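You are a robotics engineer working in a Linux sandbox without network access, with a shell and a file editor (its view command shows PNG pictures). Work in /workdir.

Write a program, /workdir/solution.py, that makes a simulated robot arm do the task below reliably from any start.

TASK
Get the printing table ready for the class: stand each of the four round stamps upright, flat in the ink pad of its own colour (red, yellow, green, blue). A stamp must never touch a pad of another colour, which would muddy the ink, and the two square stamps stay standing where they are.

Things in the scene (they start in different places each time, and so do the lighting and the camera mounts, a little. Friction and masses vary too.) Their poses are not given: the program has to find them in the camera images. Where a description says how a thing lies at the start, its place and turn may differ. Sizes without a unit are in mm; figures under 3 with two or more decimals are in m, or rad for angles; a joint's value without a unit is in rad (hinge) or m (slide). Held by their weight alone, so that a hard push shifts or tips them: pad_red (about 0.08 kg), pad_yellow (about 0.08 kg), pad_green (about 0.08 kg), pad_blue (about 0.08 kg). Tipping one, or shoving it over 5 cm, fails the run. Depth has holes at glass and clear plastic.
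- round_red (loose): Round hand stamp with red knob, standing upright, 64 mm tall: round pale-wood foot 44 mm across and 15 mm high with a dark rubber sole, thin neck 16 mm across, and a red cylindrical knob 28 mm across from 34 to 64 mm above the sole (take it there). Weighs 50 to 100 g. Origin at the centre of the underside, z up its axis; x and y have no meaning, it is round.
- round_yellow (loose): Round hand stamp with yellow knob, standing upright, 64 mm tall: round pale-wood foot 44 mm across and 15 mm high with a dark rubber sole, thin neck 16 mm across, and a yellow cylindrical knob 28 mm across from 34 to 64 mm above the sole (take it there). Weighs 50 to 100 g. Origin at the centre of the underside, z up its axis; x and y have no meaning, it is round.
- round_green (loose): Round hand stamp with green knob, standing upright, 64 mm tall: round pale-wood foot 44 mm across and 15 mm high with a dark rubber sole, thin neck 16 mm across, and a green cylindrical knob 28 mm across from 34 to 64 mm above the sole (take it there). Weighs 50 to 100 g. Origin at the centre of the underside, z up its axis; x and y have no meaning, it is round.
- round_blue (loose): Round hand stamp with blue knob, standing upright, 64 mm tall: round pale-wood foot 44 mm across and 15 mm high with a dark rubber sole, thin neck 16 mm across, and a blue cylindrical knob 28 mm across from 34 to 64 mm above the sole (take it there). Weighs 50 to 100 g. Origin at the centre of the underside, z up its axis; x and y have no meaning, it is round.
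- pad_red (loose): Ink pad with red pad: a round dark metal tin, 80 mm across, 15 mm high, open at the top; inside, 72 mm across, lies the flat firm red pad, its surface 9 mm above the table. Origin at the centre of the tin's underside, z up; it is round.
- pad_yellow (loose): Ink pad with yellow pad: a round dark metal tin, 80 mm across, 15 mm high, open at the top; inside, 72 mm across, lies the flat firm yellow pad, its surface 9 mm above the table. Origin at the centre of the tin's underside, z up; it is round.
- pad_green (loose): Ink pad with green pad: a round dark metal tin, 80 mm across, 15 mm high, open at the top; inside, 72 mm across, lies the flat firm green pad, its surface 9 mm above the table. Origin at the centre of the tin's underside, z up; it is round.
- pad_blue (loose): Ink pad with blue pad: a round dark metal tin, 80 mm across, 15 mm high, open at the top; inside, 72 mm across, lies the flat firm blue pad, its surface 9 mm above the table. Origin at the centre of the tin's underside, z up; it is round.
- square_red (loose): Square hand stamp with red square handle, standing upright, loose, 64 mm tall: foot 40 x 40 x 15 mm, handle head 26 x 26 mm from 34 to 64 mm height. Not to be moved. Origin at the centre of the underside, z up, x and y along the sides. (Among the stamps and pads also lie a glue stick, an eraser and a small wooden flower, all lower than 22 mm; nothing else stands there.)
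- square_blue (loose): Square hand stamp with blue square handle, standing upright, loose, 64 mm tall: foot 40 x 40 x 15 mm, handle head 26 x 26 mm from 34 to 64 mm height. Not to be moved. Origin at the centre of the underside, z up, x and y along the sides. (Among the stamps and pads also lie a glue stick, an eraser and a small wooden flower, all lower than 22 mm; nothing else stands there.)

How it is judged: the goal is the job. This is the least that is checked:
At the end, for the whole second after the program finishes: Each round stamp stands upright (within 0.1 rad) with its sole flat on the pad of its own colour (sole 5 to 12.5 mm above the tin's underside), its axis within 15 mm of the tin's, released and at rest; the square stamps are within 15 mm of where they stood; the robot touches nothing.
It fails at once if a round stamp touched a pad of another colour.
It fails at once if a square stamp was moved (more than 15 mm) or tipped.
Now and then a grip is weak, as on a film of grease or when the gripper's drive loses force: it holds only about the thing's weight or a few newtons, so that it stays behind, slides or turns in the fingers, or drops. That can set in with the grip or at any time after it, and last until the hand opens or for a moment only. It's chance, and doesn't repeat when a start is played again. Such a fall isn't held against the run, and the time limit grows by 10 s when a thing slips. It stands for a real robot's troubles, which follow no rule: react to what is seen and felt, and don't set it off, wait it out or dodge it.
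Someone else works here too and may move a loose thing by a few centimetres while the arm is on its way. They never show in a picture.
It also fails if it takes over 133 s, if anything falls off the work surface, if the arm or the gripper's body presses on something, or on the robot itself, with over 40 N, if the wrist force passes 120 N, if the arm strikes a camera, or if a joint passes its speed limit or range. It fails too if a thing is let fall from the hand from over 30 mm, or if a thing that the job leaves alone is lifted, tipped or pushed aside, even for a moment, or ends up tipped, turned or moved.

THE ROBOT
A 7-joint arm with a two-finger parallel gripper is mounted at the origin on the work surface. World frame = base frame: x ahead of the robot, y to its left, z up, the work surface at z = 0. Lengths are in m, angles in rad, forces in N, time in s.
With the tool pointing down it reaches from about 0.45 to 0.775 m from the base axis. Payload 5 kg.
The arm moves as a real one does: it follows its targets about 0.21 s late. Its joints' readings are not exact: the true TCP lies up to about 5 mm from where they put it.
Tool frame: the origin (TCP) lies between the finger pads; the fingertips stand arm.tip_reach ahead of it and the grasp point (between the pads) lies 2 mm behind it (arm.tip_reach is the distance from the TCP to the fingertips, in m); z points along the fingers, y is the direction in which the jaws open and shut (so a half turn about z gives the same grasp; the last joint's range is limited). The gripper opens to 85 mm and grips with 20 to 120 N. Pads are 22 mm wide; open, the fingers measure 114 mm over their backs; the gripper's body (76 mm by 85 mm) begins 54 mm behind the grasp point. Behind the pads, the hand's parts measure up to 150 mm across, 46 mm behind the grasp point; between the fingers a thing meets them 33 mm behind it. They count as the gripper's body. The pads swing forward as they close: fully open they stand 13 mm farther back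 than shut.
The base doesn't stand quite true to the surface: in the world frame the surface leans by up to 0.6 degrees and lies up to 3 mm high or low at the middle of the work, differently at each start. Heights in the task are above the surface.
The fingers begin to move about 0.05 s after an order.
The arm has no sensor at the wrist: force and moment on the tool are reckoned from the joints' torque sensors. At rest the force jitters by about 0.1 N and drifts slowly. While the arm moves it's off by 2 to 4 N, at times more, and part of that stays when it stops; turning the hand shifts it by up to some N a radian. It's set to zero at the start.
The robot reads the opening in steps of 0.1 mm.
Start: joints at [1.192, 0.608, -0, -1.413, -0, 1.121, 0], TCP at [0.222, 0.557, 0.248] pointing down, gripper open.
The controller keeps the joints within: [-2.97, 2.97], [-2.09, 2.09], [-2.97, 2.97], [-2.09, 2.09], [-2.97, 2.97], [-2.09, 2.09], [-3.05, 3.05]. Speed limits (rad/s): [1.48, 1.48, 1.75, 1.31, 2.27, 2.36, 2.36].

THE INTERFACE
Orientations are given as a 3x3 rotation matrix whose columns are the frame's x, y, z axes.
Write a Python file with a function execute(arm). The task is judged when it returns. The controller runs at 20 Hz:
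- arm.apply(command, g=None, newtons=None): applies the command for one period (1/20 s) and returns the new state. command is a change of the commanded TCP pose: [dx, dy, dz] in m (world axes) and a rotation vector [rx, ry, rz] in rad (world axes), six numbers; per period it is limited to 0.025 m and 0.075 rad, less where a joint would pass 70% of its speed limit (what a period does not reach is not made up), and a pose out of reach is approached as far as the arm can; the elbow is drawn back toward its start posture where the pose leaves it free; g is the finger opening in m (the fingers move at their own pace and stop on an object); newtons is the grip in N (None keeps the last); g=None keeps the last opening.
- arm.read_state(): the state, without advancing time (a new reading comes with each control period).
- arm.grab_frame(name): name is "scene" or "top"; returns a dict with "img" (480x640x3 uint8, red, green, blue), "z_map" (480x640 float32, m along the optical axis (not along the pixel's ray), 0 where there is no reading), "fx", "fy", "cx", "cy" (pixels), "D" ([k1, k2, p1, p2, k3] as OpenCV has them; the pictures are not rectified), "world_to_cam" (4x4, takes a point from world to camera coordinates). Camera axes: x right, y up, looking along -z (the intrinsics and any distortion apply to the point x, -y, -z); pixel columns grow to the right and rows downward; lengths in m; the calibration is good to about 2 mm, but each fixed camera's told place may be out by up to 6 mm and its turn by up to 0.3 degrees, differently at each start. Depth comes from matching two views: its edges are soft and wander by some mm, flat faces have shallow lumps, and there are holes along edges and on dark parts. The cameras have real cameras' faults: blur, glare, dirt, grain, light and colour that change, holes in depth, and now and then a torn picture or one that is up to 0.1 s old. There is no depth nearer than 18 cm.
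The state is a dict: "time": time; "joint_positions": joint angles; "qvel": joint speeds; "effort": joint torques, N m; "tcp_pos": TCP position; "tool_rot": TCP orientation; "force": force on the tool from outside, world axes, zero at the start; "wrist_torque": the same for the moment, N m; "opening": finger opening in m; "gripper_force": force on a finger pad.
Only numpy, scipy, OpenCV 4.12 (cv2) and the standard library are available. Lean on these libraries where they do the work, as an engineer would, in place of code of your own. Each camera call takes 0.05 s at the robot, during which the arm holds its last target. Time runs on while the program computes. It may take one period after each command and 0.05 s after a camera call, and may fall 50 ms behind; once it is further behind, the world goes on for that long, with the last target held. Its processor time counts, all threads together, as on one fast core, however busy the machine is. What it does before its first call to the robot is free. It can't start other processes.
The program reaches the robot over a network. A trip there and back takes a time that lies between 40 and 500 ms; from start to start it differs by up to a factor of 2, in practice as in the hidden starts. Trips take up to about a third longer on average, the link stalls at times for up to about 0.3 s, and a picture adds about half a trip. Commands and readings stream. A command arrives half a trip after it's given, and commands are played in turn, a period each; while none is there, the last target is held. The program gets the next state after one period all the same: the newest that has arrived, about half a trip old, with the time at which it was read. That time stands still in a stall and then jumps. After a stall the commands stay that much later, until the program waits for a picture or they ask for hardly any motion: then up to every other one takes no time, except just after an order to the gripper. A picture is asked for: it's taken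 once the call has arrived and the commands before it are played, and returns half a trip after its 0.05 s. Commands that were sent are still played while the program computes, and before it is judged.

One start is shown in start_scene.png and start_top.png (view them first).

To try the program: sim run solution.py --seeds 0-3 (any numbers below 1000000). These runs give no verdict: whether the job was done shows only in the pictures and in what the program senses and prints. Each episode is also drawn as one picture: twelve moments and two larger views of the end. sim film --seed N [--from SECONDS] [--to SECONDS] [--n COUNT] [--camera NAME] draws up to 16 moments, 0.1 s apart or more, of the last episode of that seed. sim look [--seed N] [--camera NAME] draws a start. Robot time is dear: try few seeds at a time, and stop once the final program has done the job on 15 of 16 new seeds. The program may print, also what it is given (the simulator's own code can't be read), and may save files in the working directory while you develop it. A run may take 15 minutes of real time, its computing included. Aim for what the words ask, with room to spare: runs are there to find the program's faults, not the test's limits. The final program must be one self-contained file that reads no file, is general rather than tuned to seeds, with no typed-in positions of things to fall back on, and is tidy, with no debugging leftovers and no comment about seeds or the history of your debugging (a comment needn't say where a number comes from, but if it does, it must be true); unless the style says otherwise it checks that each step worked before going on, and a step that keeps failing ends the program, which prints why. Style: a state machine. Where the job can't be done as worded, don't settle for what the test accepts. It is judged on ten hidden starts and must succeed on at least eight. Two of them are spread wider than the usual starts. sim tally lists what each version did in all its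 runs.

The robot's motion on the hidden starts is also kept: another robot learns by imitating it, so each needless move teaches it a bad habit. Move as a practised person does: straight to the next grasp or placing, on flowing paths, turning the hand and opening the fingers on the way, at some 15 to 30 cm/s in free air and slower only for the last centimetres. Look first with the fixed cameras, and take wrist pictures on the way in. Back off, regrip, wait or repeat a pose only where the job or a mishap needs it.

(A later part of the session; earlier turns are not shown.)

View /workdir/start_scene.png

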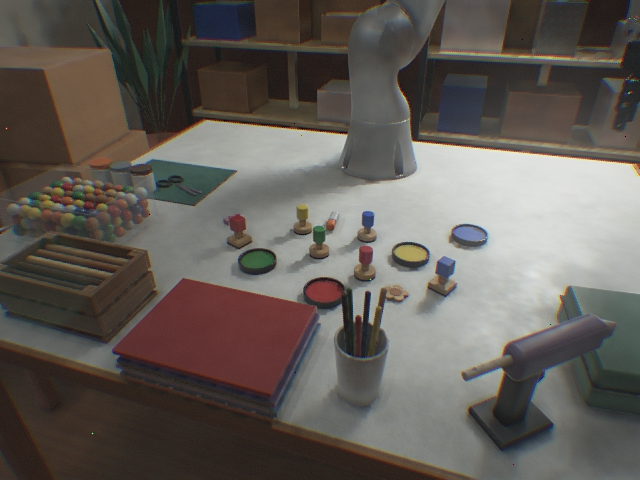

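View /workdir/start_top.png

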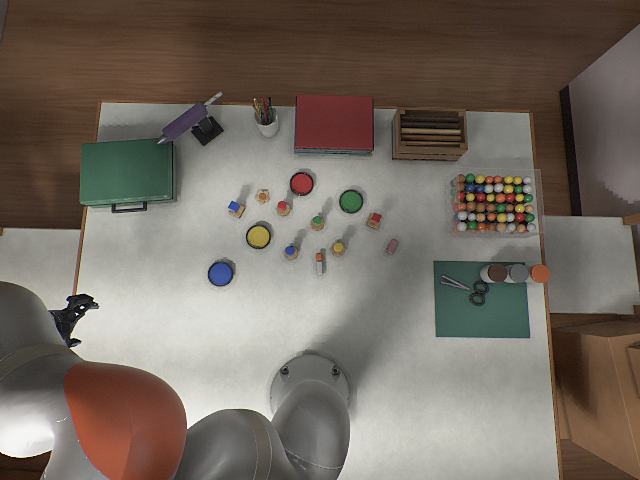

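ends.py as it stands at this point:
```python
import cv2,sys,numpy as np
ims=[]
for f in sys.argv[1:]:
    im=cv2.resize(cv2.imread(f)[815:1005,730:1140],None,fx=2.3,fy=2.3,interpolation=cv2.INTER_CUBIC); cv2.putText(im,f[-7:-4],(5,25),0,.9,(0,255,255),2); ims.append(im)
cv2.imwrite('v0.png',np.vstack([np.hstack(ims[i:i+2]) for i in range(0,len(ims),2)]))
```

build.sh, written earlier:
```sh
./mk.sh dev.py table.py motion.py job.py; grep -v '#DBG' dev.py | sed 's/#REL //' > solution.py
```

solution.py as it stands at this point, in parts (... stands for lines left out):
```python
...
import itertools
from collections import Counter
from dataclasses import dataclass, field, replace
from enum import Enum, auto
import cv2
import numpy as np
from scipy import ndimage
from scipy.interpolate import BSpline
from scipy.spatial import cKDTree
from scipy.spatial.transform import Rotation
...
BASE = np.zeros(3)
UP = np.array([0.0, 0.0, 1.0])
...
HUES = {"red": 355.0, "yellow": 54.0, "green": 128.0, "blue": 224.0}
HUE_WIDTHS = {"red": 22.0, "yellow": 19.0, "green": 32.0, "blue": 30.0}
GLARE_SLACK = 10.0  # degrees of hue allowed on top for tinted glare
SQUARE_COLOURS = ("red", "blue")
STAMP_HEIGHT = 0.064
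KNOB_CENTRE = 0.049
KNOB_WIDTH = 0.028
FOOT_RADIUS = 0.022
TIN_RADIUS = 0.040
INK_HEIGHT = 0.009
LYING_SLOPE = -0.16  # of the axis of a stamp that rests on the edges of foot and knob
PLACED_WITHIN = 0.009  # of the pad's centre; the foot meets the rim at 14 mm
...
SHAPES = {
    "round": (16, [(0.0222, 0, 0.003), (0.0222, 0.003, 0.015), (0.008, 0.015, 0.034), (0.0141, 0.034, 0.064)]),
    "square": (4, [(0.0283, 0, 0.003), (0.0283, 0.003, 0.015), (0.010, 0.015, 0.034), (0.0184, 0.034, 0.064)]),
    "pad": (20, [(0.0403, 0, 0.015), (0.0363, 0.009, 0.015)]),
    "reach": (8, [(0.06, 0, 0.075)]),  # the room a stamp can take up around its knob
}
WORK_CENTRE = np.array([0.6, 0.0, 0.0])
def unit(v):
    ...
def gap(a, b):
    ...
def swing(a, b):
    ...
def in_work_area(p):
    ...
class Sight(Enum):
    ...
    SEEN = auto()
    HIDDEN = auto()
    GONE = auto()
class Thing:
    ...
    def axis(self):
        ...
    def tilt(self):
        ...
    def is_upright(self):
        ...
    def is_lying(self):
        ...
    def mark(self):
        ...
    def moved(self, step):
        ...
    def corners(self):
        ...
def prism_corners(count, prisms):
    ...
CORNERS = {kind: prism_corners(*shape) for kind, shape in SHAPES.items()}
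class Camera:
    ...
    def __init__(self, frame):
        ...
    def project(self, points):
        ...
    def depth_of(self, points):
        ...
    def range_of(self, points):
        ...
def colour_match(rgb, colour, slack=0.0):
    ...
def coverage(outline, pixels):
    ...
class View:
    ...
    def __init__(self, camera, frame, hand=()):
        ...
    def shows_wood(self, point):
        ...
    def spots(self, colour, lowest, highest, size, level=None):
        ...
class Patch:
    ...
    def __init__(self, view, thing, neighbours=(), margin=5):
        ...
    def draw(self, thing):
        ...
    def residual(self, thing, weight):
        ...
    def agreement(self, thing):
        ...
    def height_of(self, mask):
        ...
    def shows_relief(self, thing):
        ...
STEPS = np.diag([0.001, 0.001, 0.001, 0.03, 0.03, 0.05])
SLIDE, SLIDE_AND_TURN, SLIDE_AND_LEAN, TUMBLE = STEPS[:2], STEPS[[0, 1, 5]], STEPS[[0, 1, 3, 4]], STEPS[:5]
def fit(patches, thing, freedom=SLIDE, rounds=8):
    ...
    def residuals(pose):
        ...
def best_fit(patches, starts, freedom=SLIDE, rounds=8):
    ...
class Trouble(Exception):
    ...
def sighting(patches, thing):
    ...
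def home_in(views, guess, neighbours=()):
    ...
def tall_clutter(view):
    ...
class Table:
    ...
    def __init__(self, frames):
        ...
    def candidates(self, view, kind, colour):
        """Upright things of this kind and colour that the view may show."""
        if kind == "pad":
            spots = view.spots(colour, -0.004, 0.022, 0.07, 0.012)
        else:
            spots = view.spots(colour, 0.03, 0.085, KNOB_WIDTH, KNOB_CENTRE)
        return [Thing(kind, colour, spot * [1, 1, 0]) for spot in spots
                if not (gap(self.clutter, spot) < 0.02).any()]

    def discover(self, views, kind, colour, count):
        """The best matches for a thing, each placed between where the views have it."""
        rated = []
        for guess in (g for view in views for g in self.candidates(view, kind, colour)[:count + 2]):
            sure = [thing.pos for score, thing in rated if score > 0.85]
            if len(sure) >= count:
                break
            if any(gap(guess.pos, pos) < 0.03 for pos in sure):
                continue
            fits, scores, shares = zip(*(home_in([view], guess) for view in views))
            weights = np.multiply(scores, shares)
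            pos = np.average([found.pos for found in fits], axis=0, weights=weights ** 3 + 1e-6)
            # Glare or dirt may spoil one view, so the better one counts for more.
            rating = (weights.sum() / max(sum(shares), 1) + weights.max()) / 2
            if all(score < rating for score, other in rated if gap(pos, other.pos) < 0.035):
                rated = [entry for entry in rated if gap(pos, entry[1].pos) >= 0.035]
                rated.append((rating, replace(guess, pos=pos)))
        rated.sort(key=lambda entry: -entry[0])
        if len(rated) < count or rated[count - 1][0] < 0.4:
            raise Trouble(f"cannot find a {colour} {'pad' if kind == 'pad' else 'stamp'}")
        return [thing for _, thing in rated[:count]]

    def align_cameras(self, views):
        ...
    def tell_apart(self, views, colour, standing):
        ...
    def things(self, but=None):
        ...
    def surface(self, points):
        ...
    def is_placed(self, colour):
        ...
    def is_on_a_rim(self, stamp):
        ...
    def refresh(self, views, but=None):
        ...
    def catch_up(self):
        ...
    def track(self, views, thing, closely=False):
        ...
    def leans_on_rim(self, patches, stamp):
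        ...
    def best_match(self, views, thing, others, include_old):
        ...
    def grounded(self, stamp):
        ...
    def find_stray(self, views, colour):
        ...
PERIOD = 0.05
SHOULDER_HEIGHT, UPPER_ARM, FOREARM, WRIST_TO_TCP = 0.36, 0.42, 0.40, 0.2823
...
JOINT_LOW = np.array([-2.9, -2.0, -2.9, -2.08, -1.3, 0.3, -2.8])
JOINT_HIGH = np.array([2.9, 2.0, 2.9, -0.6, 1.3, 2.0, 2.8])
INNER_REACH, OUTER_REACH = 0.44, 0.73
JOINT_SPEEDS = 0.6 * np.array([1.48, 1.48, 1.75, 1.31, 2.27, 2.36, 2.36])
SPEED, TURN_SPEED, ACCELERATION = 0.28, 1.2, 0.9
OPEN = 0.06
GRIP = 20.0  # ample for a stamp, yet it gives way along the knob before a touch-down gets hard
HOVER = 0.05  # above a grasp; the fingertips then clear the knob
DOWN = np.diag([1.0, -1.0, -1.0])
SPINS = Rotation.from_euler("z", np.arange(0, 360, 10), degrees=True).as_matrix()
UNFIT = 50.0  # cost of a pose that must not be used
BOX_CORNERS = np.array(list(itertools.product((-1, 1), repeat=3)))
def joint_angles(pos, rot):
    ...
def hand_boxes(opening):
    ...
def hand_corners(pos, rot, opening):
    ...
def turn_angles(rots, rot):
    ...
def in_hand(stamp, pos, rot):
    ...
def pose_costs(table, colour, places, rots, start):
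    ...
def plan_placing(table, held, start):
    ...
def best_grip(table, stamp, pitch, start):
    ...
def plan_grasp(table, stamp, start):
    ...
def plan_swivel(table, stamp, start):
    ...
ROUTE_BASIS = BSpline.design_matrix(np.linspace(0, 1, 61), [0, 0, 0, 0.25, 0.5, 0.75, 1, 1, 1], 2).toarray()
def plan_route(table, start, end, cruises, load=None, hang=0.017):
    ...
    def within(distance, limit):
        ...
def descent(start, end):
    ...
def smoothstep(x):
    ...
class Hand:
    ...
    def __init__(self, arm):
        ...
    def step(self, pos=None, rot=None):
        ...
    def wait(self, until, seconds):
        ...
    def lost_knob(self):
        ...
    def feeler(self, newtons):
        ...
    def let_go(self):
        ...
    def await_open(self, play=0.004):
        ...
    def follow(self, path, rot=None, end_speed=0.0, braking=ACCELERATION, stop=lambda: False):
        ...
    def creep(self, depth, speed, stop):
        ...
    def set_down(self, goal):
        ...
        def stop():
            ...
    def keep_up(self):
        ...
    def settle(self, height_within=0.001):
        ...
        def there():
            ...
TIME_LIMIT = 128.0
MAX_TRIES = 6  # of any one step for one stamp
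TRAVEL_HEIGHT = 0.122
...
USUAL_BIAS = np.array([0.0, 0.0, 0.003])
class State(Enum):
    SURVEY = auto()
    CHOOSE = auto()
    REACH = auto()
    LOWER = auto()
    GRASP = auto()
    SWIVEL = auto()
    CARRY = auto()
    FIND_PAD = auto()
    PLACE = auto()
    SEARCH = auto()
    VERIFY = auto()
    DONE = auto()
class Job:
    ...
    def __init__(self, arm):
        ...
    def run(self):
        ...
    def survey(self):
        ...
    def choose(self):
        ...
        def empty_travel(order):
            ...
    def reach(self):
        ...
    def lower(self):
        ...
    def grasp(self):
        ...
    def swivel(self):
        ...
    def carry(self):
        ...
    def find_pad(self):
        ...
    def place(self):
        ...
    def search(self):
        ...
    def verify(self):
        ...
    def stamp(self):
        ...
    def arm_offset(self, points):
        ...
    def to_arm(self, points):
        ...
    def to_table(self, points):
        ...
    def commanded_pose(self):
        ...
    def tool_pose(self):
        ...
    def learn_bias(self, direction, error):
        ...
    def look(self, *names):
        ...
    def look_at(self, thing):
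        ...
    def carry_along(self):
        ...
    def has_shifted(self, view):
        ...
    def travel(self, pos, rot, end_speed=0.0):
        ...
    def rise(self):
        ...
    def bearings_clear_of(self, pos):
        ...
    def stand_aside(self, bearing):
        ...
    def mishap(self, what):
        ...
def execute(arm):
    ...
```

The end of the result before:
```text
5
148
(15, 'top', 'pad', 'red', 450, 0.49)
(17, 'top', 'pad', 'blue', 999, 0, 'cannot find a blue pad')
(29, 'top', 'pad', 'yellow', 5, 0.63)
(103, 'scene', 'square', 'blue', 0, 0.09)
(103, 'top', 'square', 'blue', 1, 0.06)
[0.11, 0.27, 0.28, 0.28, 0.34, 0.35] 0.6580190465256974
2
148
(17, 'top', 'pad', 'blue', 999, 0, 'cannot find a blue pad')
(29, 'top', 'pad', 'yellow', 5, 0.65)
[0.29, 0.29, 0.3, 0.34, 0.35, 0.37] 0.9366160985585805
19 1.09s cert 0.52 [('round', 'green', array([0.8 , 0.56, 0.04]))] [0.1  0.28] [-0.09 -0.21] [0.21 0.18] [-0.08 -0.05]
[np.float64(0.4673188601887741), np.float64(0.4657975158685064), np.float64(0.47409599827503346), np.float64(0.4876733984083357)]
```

```bash
cd /workdir; python3 - <<'E'
import dev
from dev import *
import pickle
h=dev.home_in
def hi(v,g,*a):
    r=h(v,g,*a)
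    if (g.kind,g.colour)==W: print(g.pos*1e3,r[0].pos*1e3,r[1:])
    return r
dev.home_in=hi
W=('round','green'); Table(dict(pickle.load(open('data/s19.pkl','rb'))['f'][:2]))
W=0; s=17; fr=dict(pickle.load(open(f'data/s{s}.pkl','rb'))['f'][:2]); T=Table(fr); rng=np.random.default_rng(s)
for k in range(3):
    n=('top','scene')[k%2]; th=T.things()[rng.integers(10) if k>1 else rng.choice([4,5,6,9])]; u=T.cameras[n].project(th.mark)
    y,x=np.mgrid[:480,:640]; a=(np.exp(-((x-u[0])**2+(y-u[1])**2)/2/rng.uniform(25,70)**2)*rng.uniform(.3,.65))[...,None]
    f=dict(fr); f[n]=dict(fr[n]); c=rng.uniform(.8,1.1,3); f[n]['img']=np.clip(fr[n]['img']*(1-a)+a*190*c,0,255).astype(np.uint8)
W=('pad','blue'); print(th.pos*1e3,a.max(),c*100)
try: Table(f)
except Trouble as e: print(LOG[-1])
E
```

```text
[375.  380.7   0. ] [373.8 377.1   0. ] (0.8799439809912303, 1.0)
[375.  380.7   0. ] [376.1 377.8   0. ] (0.5519428694209612, 1.0)
[365.3 380.4   0. ] [373.6 375.6   0. ] (0.8596430765141502, 1.0)
[365.3 380.4   0. ] [376.8 377.3   0. ] (0.546642770102988, 1.0)
[ 674.5 -423.3    0. ] [ 675.6 -445.6    0. ] (0.0, 0.609375)
[ 674.5 -423.3    0. ] [ 662.1 -440.5    0. ] (0.7055156138673013, 0.9738219895287958)
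[ 473.9 -539.3    0. ] [ 478.6 -555.3    0. ] (0.0, 1.0)
[ 473.9 -539.3    0. ] [ 494.4 -509.5    0. ] (0.07088464213687648, 0.7109375)
[656.9 108.2   0. ] 0.6492077719664782 [105.   81.1  97. ]
[654.3 108.6   0. ] [656.  108.6   0. ] (0.0, 1.0)
[654.3 108.6   0. ] [665.2 102.9   0. ] (0.9858896510982754, 0.4812286689419795)
[ 530.4 -371.4    0. ] [ 557.1 -389.     0. ] (0.0, 1.0)
[ 530.4 -371.4    0. ] [ 501.8 -350.7    0. ] (0.0, 1.0)
[476.5 234.9   0. ] [502.6 247.5   0. ] (0.0, 1.0)
[476.5 234.9   0. ] [504.5 236.    0. ] (0.11762726465117775, 1.0)
('pad', 'blue', 1, [np.float64(0.4), np.float64(0.09), np.float64(0.0)])
```

```bash
cd /workdir; sed -i 's/(gap(self.clutter, spot) < 0.02).any()/(gap(self.clutter, spot) < 0.03).any()/; s/rated\[count - 1\]\[0\] < 0.4/rated[count - 1][0] < 0.35/' table.py; bash build.sh; awk 'length>120{print FNR}' solution.py
python3 t2.py | grep -v "cert 0.[2-9]. \[\]" | grep "cert\|cannot"; python3 - <<'E'
from dev import *
import pickle
d=[]
for s in range(36):
    T=Table(dict(pickle.load(open(f'data/s{s}.pkl','rb'))['f'][:2])); d+=[(round(gap(T.clutter,t.pos).min()*1e3),s,t.kind) for t in T.things()]
print(sorted(d)[:6])
E
sim run solution.py --seeds 200-207 | tee o.txt | grep -v drawn; python3 ends.py $(grep -o '/workdir/pics.*png' o.txt)
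```

View /workdir/v0.png

```text
[(51, 30, 'square'), (52, 27, 'round'), (58, 25, 'round'), (60, 32, 'square'), (61, 11, 'pad'), (72, 18, 'round')]
seed 200: ran (29.77 s, 1.76 s of it while the program computed)
  peaks (forces smoothed over 0.04 s; joint_speed as a share of its limit): {'wrist_N': 24.32, 'joint_speed': 0.57}
  printed:
    All four round stamps stand in their pads, at most 2 mm off centre.
seed 201: ran (31.16 s, 1.37 s of it while the program computed)
  peaks (forces smoothed over 0.04 s; joint_speed as a share of its limit): {'wrist_N': 27.25, 'joint_speed': 0.59}
  printed:
    All four round stamps stand in their pads, at most 6 mm off centre.
seed 202: ran (32.61 s, 1.38 s of it while the program computed)
  peaks (forces smoothed over 0.04 s; joint_speed as a share of its limit): {'wrist_N': 43.24, 'joint_speed': 0.57}
  printed:
    All four round stamps stand in their pads, at most 2 mm off centre.
seed 203: ran (33.54 s, 1.86 s of it while the program computed)
  peaks (forces smoothed over 0.04 s; joint_speed as a share of its limit): {'wrist_N': 40.52, 'joint_speed': 0.55}; upsets: ['round_red was moved 23 mm at 2.6 s']
  printed:
    The red stamp has been moved.
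    All four round stamps stand in their pads, at most 3 mm off centre.
seed 204: ran (30.63 s, 1.55 s of it while the program computed)
  peaks (forces smoothed over 0.04 s; joint_speed as a share of its limit): {'wrist_N': 34.85, 'joint_speed': 0.58}
  printed:
    All four round stamps stand in their pads, at most 2 mm off centre.
seed 205: ran (32.91 s, 1.63 s of it while the program computed)
  peaks (forces smoothed over 0.04 s; joint_speed as a share of its limit): {'wrist_N': 52.67, 'joint_speed': 0.56}; upsets: ['round_red was moved 21 mm at 3.4 s']
  printed:
    All four round stamps stand in their pads, at most 5 mm off centre.
seed 206: ran (29.3 s, 1.35 s of it while the program computed)
  peaks (forces smoothed over 0.04 s; joint_speed as a share of its limit): {'wrist_N': 27.57, 'joint_speed': 0.58}; upsets: ['round_red was moved 22 mm at 12.9 s']
  printed:
    All four round stamps stand in their pads, at most 5 mm off centre.
seed 207: ran (34.79 s, 1.57 s of it while the program computed)
  peaks (forces smoothed over 0.04 s; joint_speed as a share of its limit): {'wrist_N': 40.8, 'joint_speed': 0.6}; upsets: ['round_red was moved 16 mm at 2.8 s']
  printed:
    The green stamp has shifted in the fingers.
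    All four round stamps stand in their pads, at most 5 mm off centre.
8 run
```

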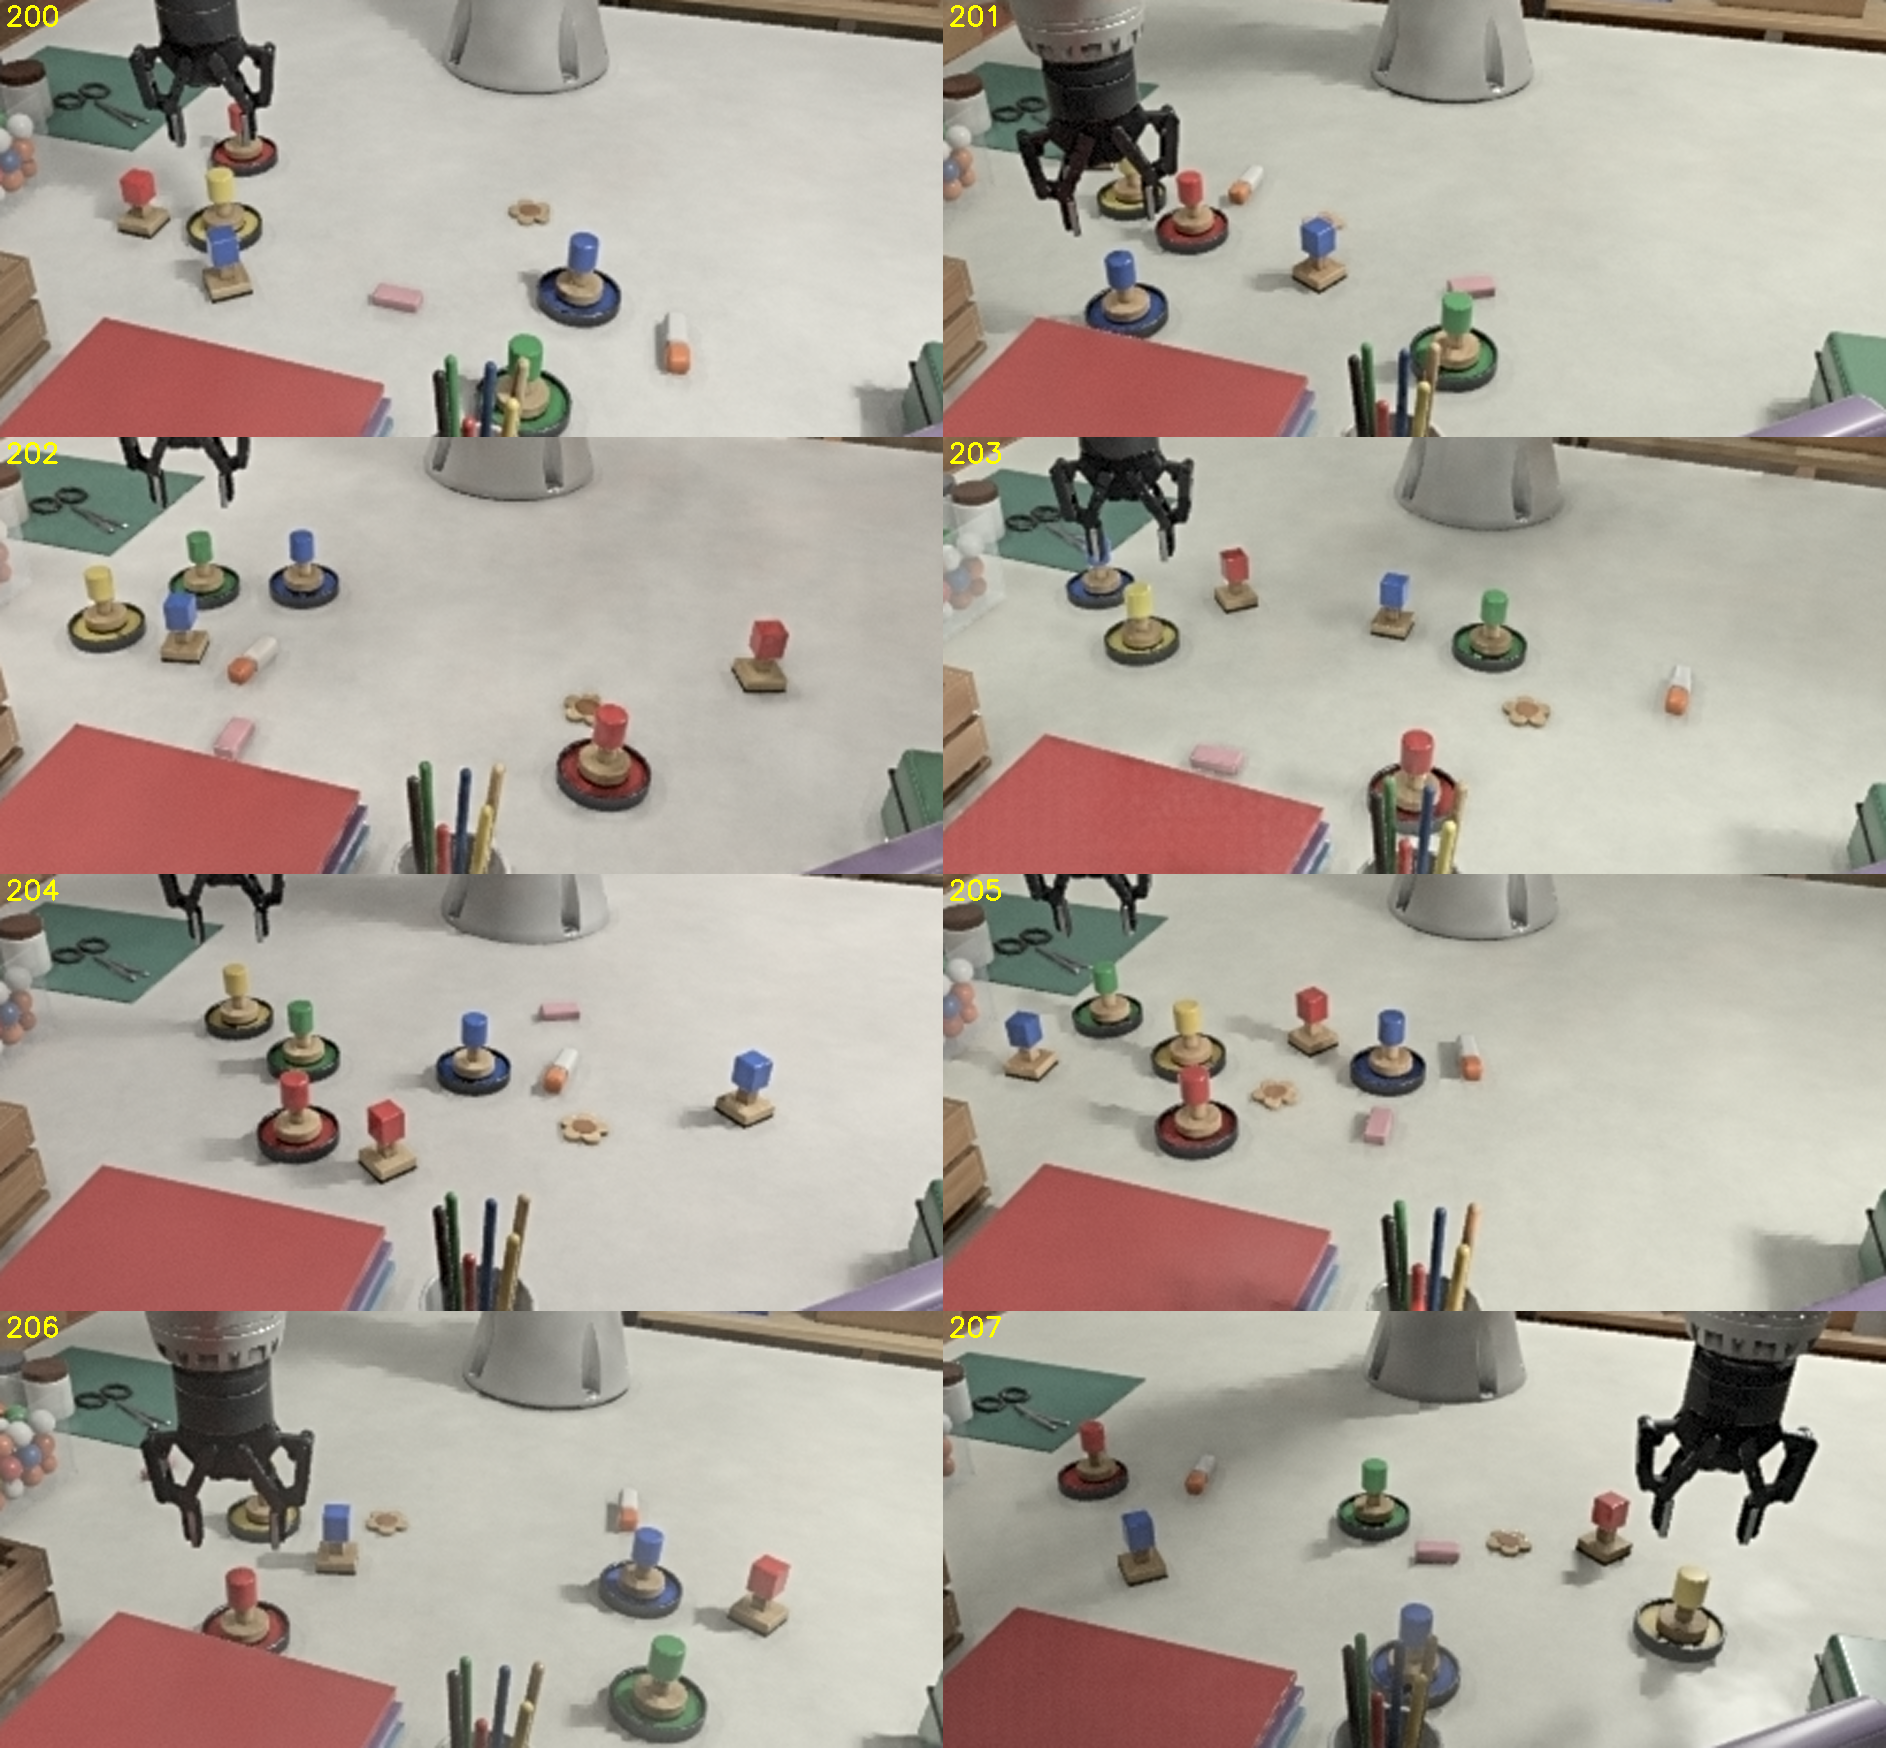

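```bash
cd /workdir; sim run solution.py --seeds 208-215 | tee o.txt | grep -v drawn; python3 ends.py $(grep -o '/workdir/pics.*png' o.txt); cp pics/film_*_201.png v1.png; sim tally | tail -20
```

View /workdir/v0.png

View /workdir/v1.png

```text
seed 208: ran (38.11 s, 2.08 s of it while the program computed)
  peaks (forces smoothed over 0.04 s; joint_speed as a share of its limit): {'wrist_N': 27.75, 'joint_speed': 0.6}
  printed:
    The blue stamp slipped out of the fingers.
    The blue stamp slipped out of the fingers.
    All four round stamps stand in their pads, at most 6 mm off centre.
seed 209: ran (33.15 s, 1.59 s of it while the program computed)
  peaks (forces smoothed over 0.04 s; joint_speed as a share of its limit): {'wrist_N': 43.92, 'joint_speed': 0.5}
  printed:
    All four round stamps stand in their pads, at most 3 mm off centre.
seed 210: ran (35.37 s, 4.59 s of it while the program computed)
  peaks (forces smoothed over 0.04 s; joint_speed as a share of its limit): {'wrist_N': 31.03, 'joint_speed': 0.56}; upsets: ['round_red was moved 23 mm at 2.8 s']
  printed:
    The red stamp has been moved.
    All four round stamps stand in their pads, at most 2 mm off centre.
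seed 211: ran (30.86 s, 1.47 s of it while the program computed)
  peaks (forces smoothed over 0.04 s; joint_speed as a share of its limit): {'wrist_N': 43.19, 'joint_speed': 0.51}; upsets: ['round_red was moved 22 mm at 3.0 s']
  printed:
    All four round stamps stand in their pads, at most 3 mm off centre.
seed 212: ran (34.63 s, 1.44 s of it while the program computed)
  peaks (forces smoothed over 0.04 s; joint_speed as a share of its limit): {'wrist_N': 29.83, 'joint_speed': 0.54}
  printed:
    The red stamp slipped out of the fingers.
    All four round stamps stand in their pads, at most 4 mm off centre.
seed 213: ran (29.43 s, 1.48 s of it while the program computed)
  peaks (forces smoothed over 0.04 s; joint_speed as a share of its limit): {'wrist_N': 30.05, 'joint_speed': 0.58}
  printed:
    All four round stamps stand in their pads, at most 4 mm off centre.
seed 214: ran (36.79 s, 2.58 s of it while the program computed)
  peaks (forces smoothed over 0.04 s; joint_speed as a share of its limit): {'wrist_N': 44.74, 'joint_speed': 0.55}; upsets: ['round_red was moved 24 mm at 2.5 s']
  printed:
    The red stamp has been moved.
    All four round stamps stand in their pads, at most 4 mm off centre.
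seed 215: ran (31.22 s, 1.51 s of it while the program computed)
  peaks (forces smoothed over 0.04 s; joint_speed as a share of its limit): {'wrist_N': 51.17, 'joint_speed': 0.57}; upsets: ['round_red was moved 25 mm at 6.6 s']
  printed:
    All four round stamps stand in their pads, at most 6 mm off centre.
8 run
versions 1-1: 6 runs
version 2, probe.py: 30 runs, on seeds 6-35; peak wrist force 0 N, highest fall 0 mm, largest shift of a thing to be left alone 0 mm
version 3, probe2.py: 1 runs, on seeds 1; peak wrist force 83 N, highest fall 0 mm, largest shift of a thing to be left alone 0 mm
version 4, dev.py: 2 runs, on seeds 0-1; peak wrist force 48 N, highest fall 0 mm, largest shift of a thing to be left alone 0 mm
version 5, dev.py: 6 runs, on seeds 2-7; peak wrist force 39 N, highest fall 0 mm, largest shift of a thing to be left alone 0 mm
version 6, devx.py: 3 runs, on seeds 8-10; peak wrist force 38 N, highest fall 0 mm, largest shift of a thing to be left alone 0 mm
version 7, devh.py: 3 runs, on seeds 11-13; peak wrist force 53 N, highest fall 12 mm, largest shift of a thing to be left alone 11 mm
version 8, devh.py: 3 runs, on seeds 11,13-14; peak wrist force 47 N, highest fall 4 mm, largest shift of a thing to be left alone 0 mm
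version 9, devh.py: 2 runs, on seeds 13,15; peak wrist force 54 N, highest fall 4 mm, largest shift of a thing to be left alone 0 mm
version 10, dev.py: 4 runs, on seeds 17,22,29,32; peak wrist force 40 N, highest fall 0 mm, largest shift of a thing to be left alone 0 mm
version 11, solution.py: 8 runs, on seeds 100-107; peak wrist force 42 N, highest fall 0 mm, largest shift of a thing to be left alone 0 mm
version 12, probe4.py: 1 runs, on seeds 103; peak wrist force 0 N, highest fall 0 mm, largest shift of a thing to be left alone 0 mm
version 13, solution.py as it stands: 16 runs, on seeds 200-215; peak wrist force 53 N, highest fall 0 mm, largest shift of a thing to be left alone 0 mm
```

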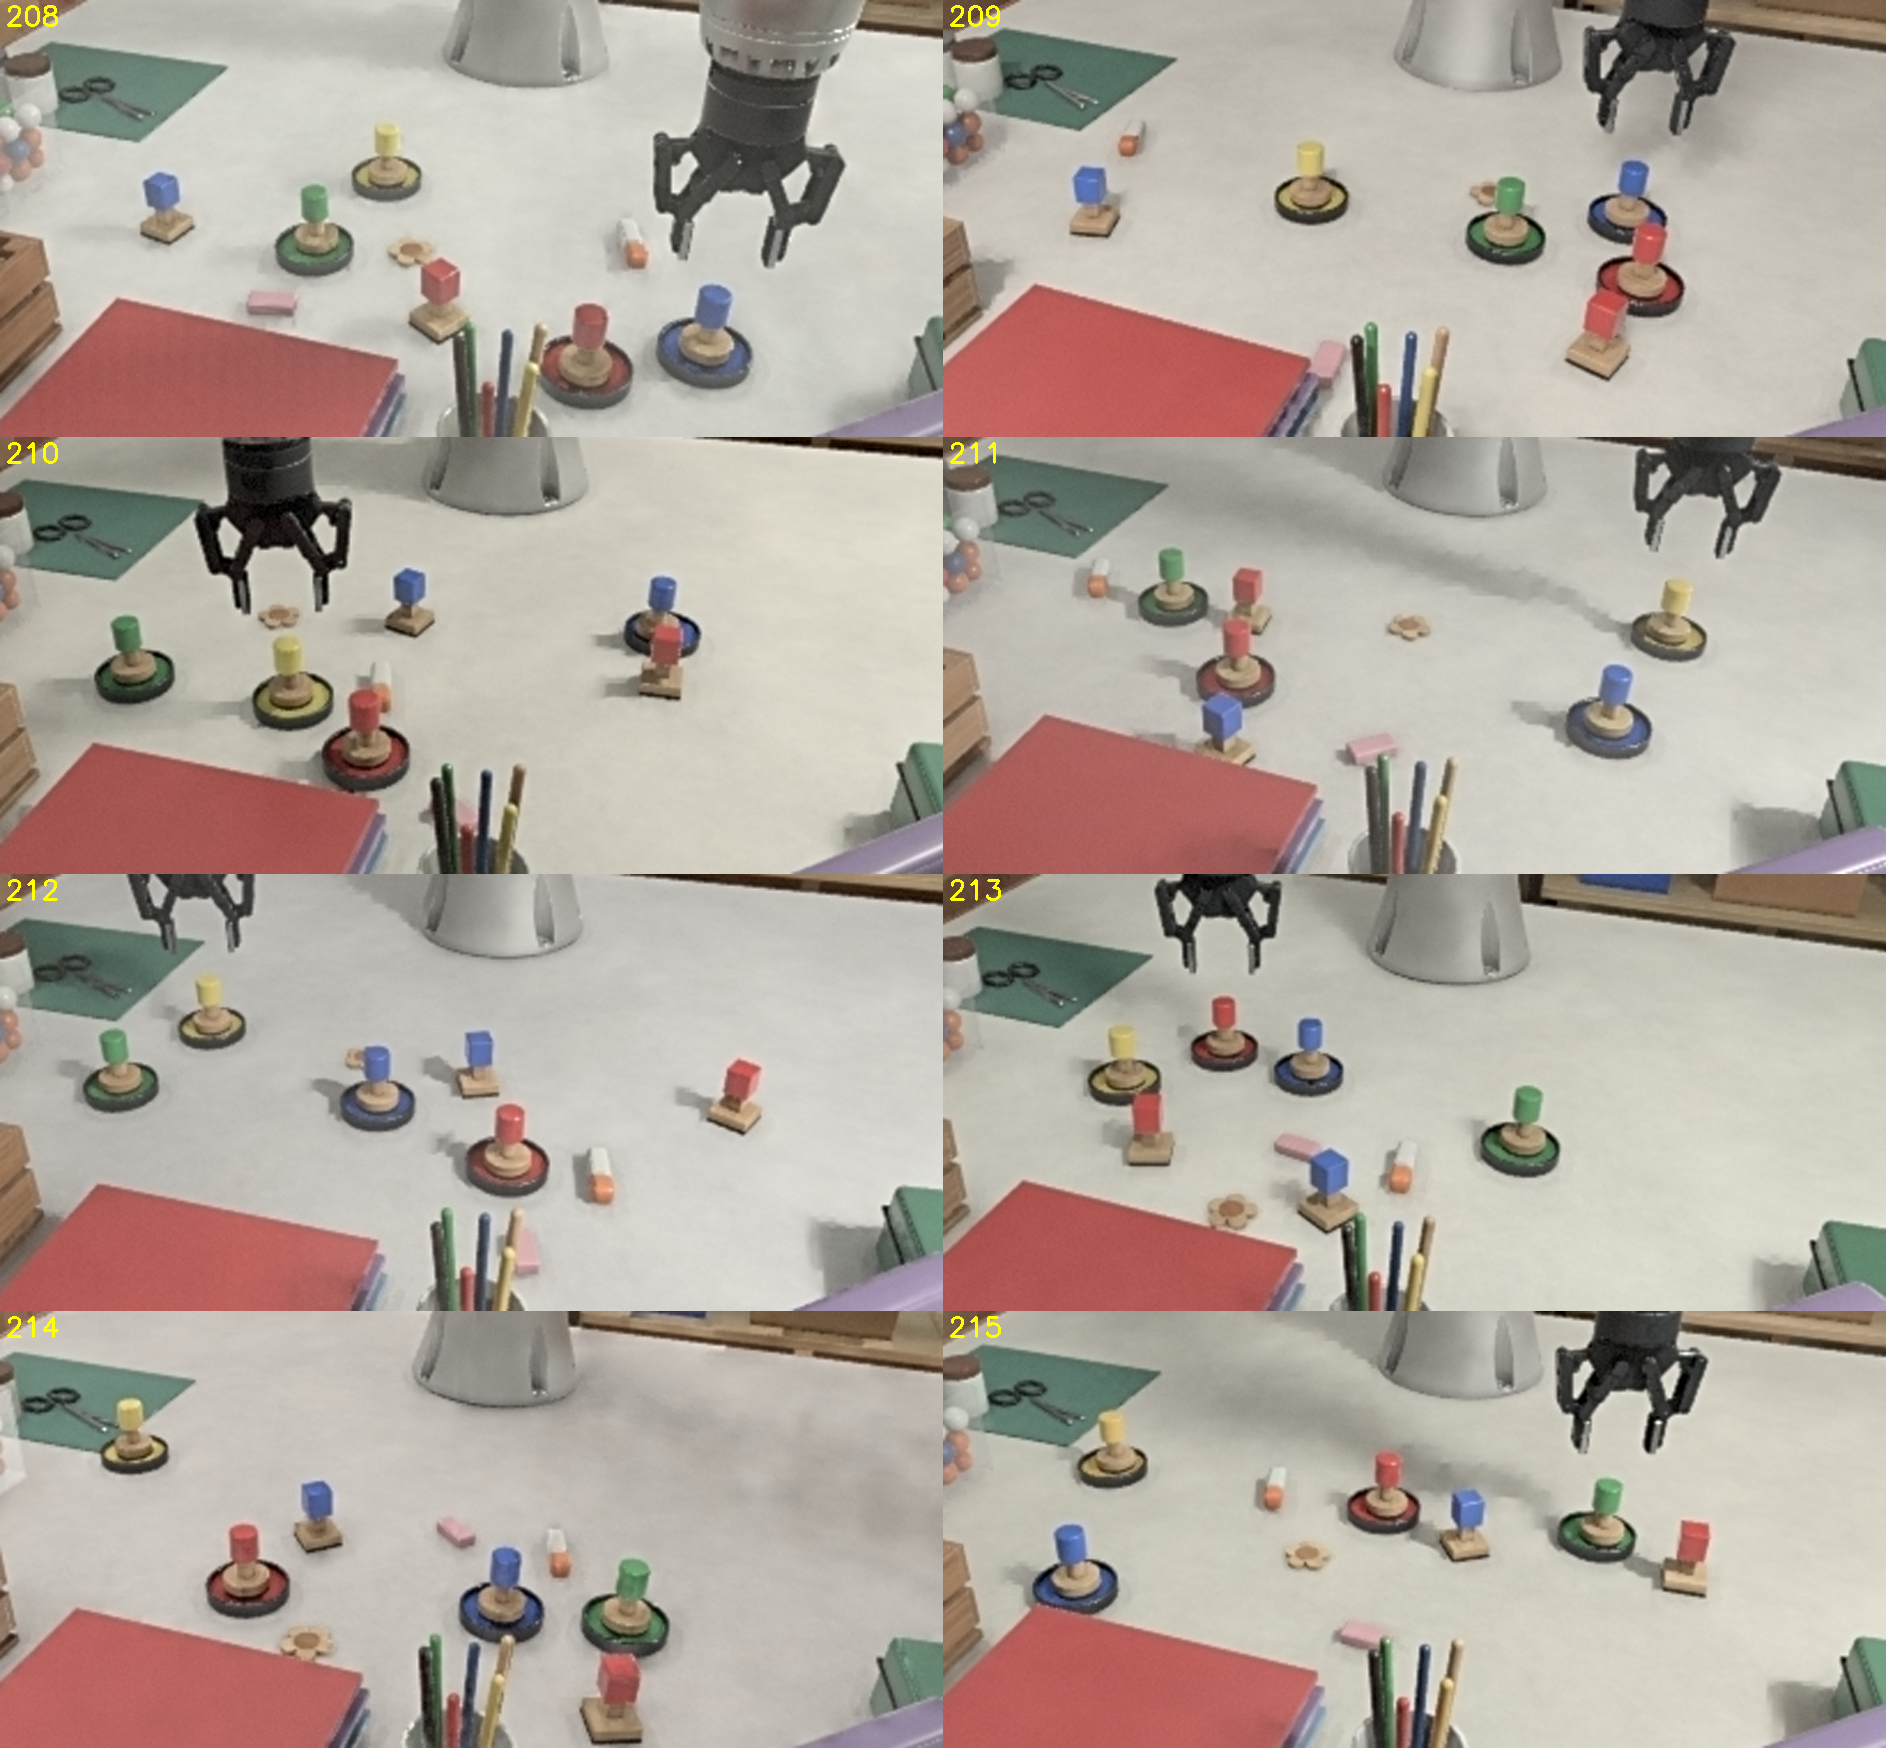

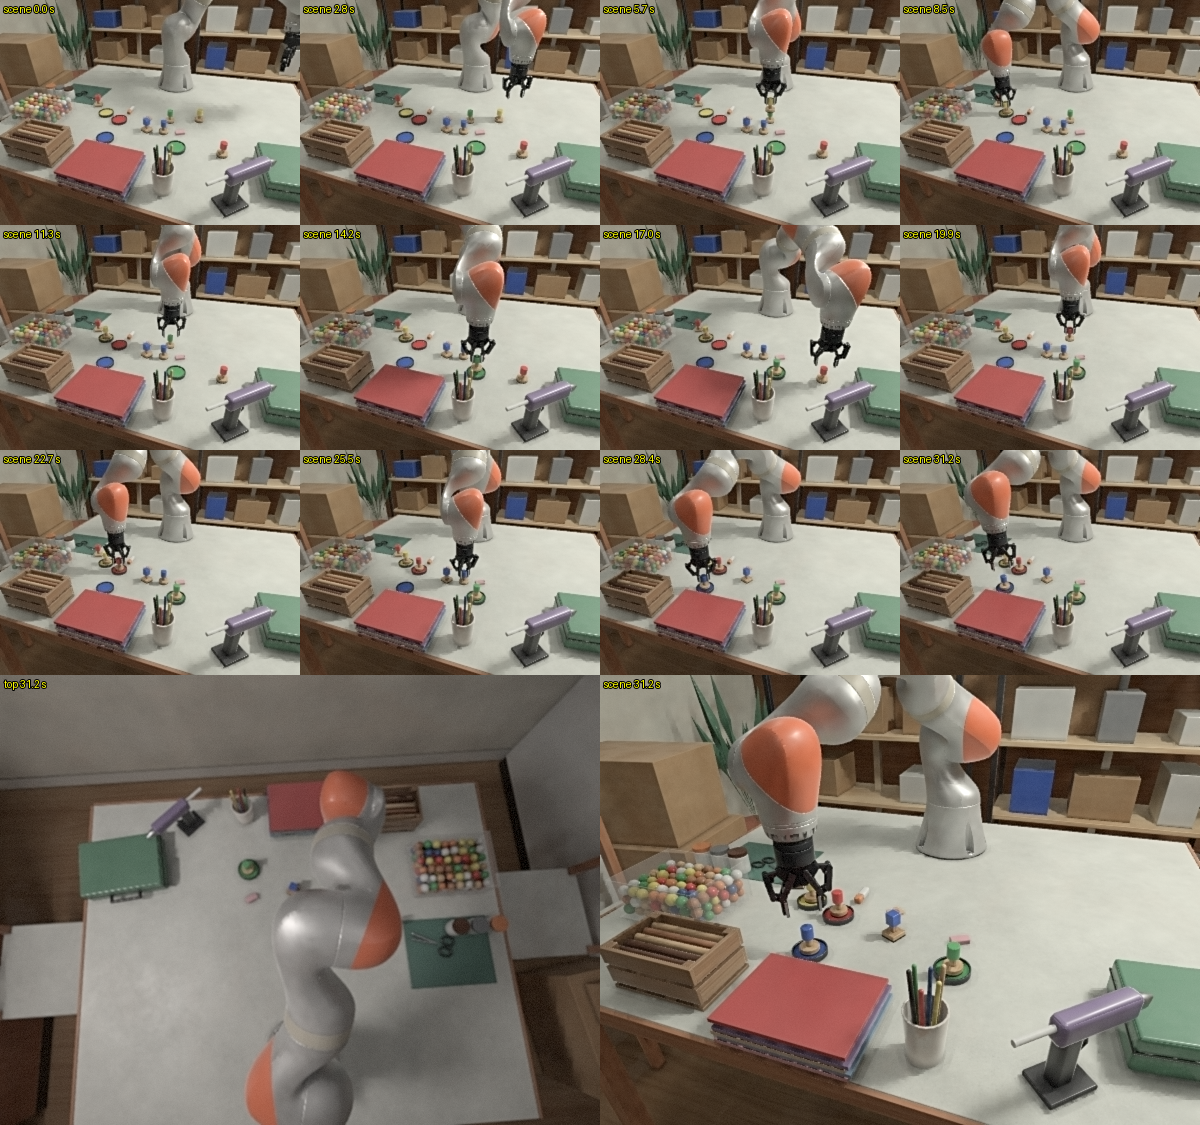

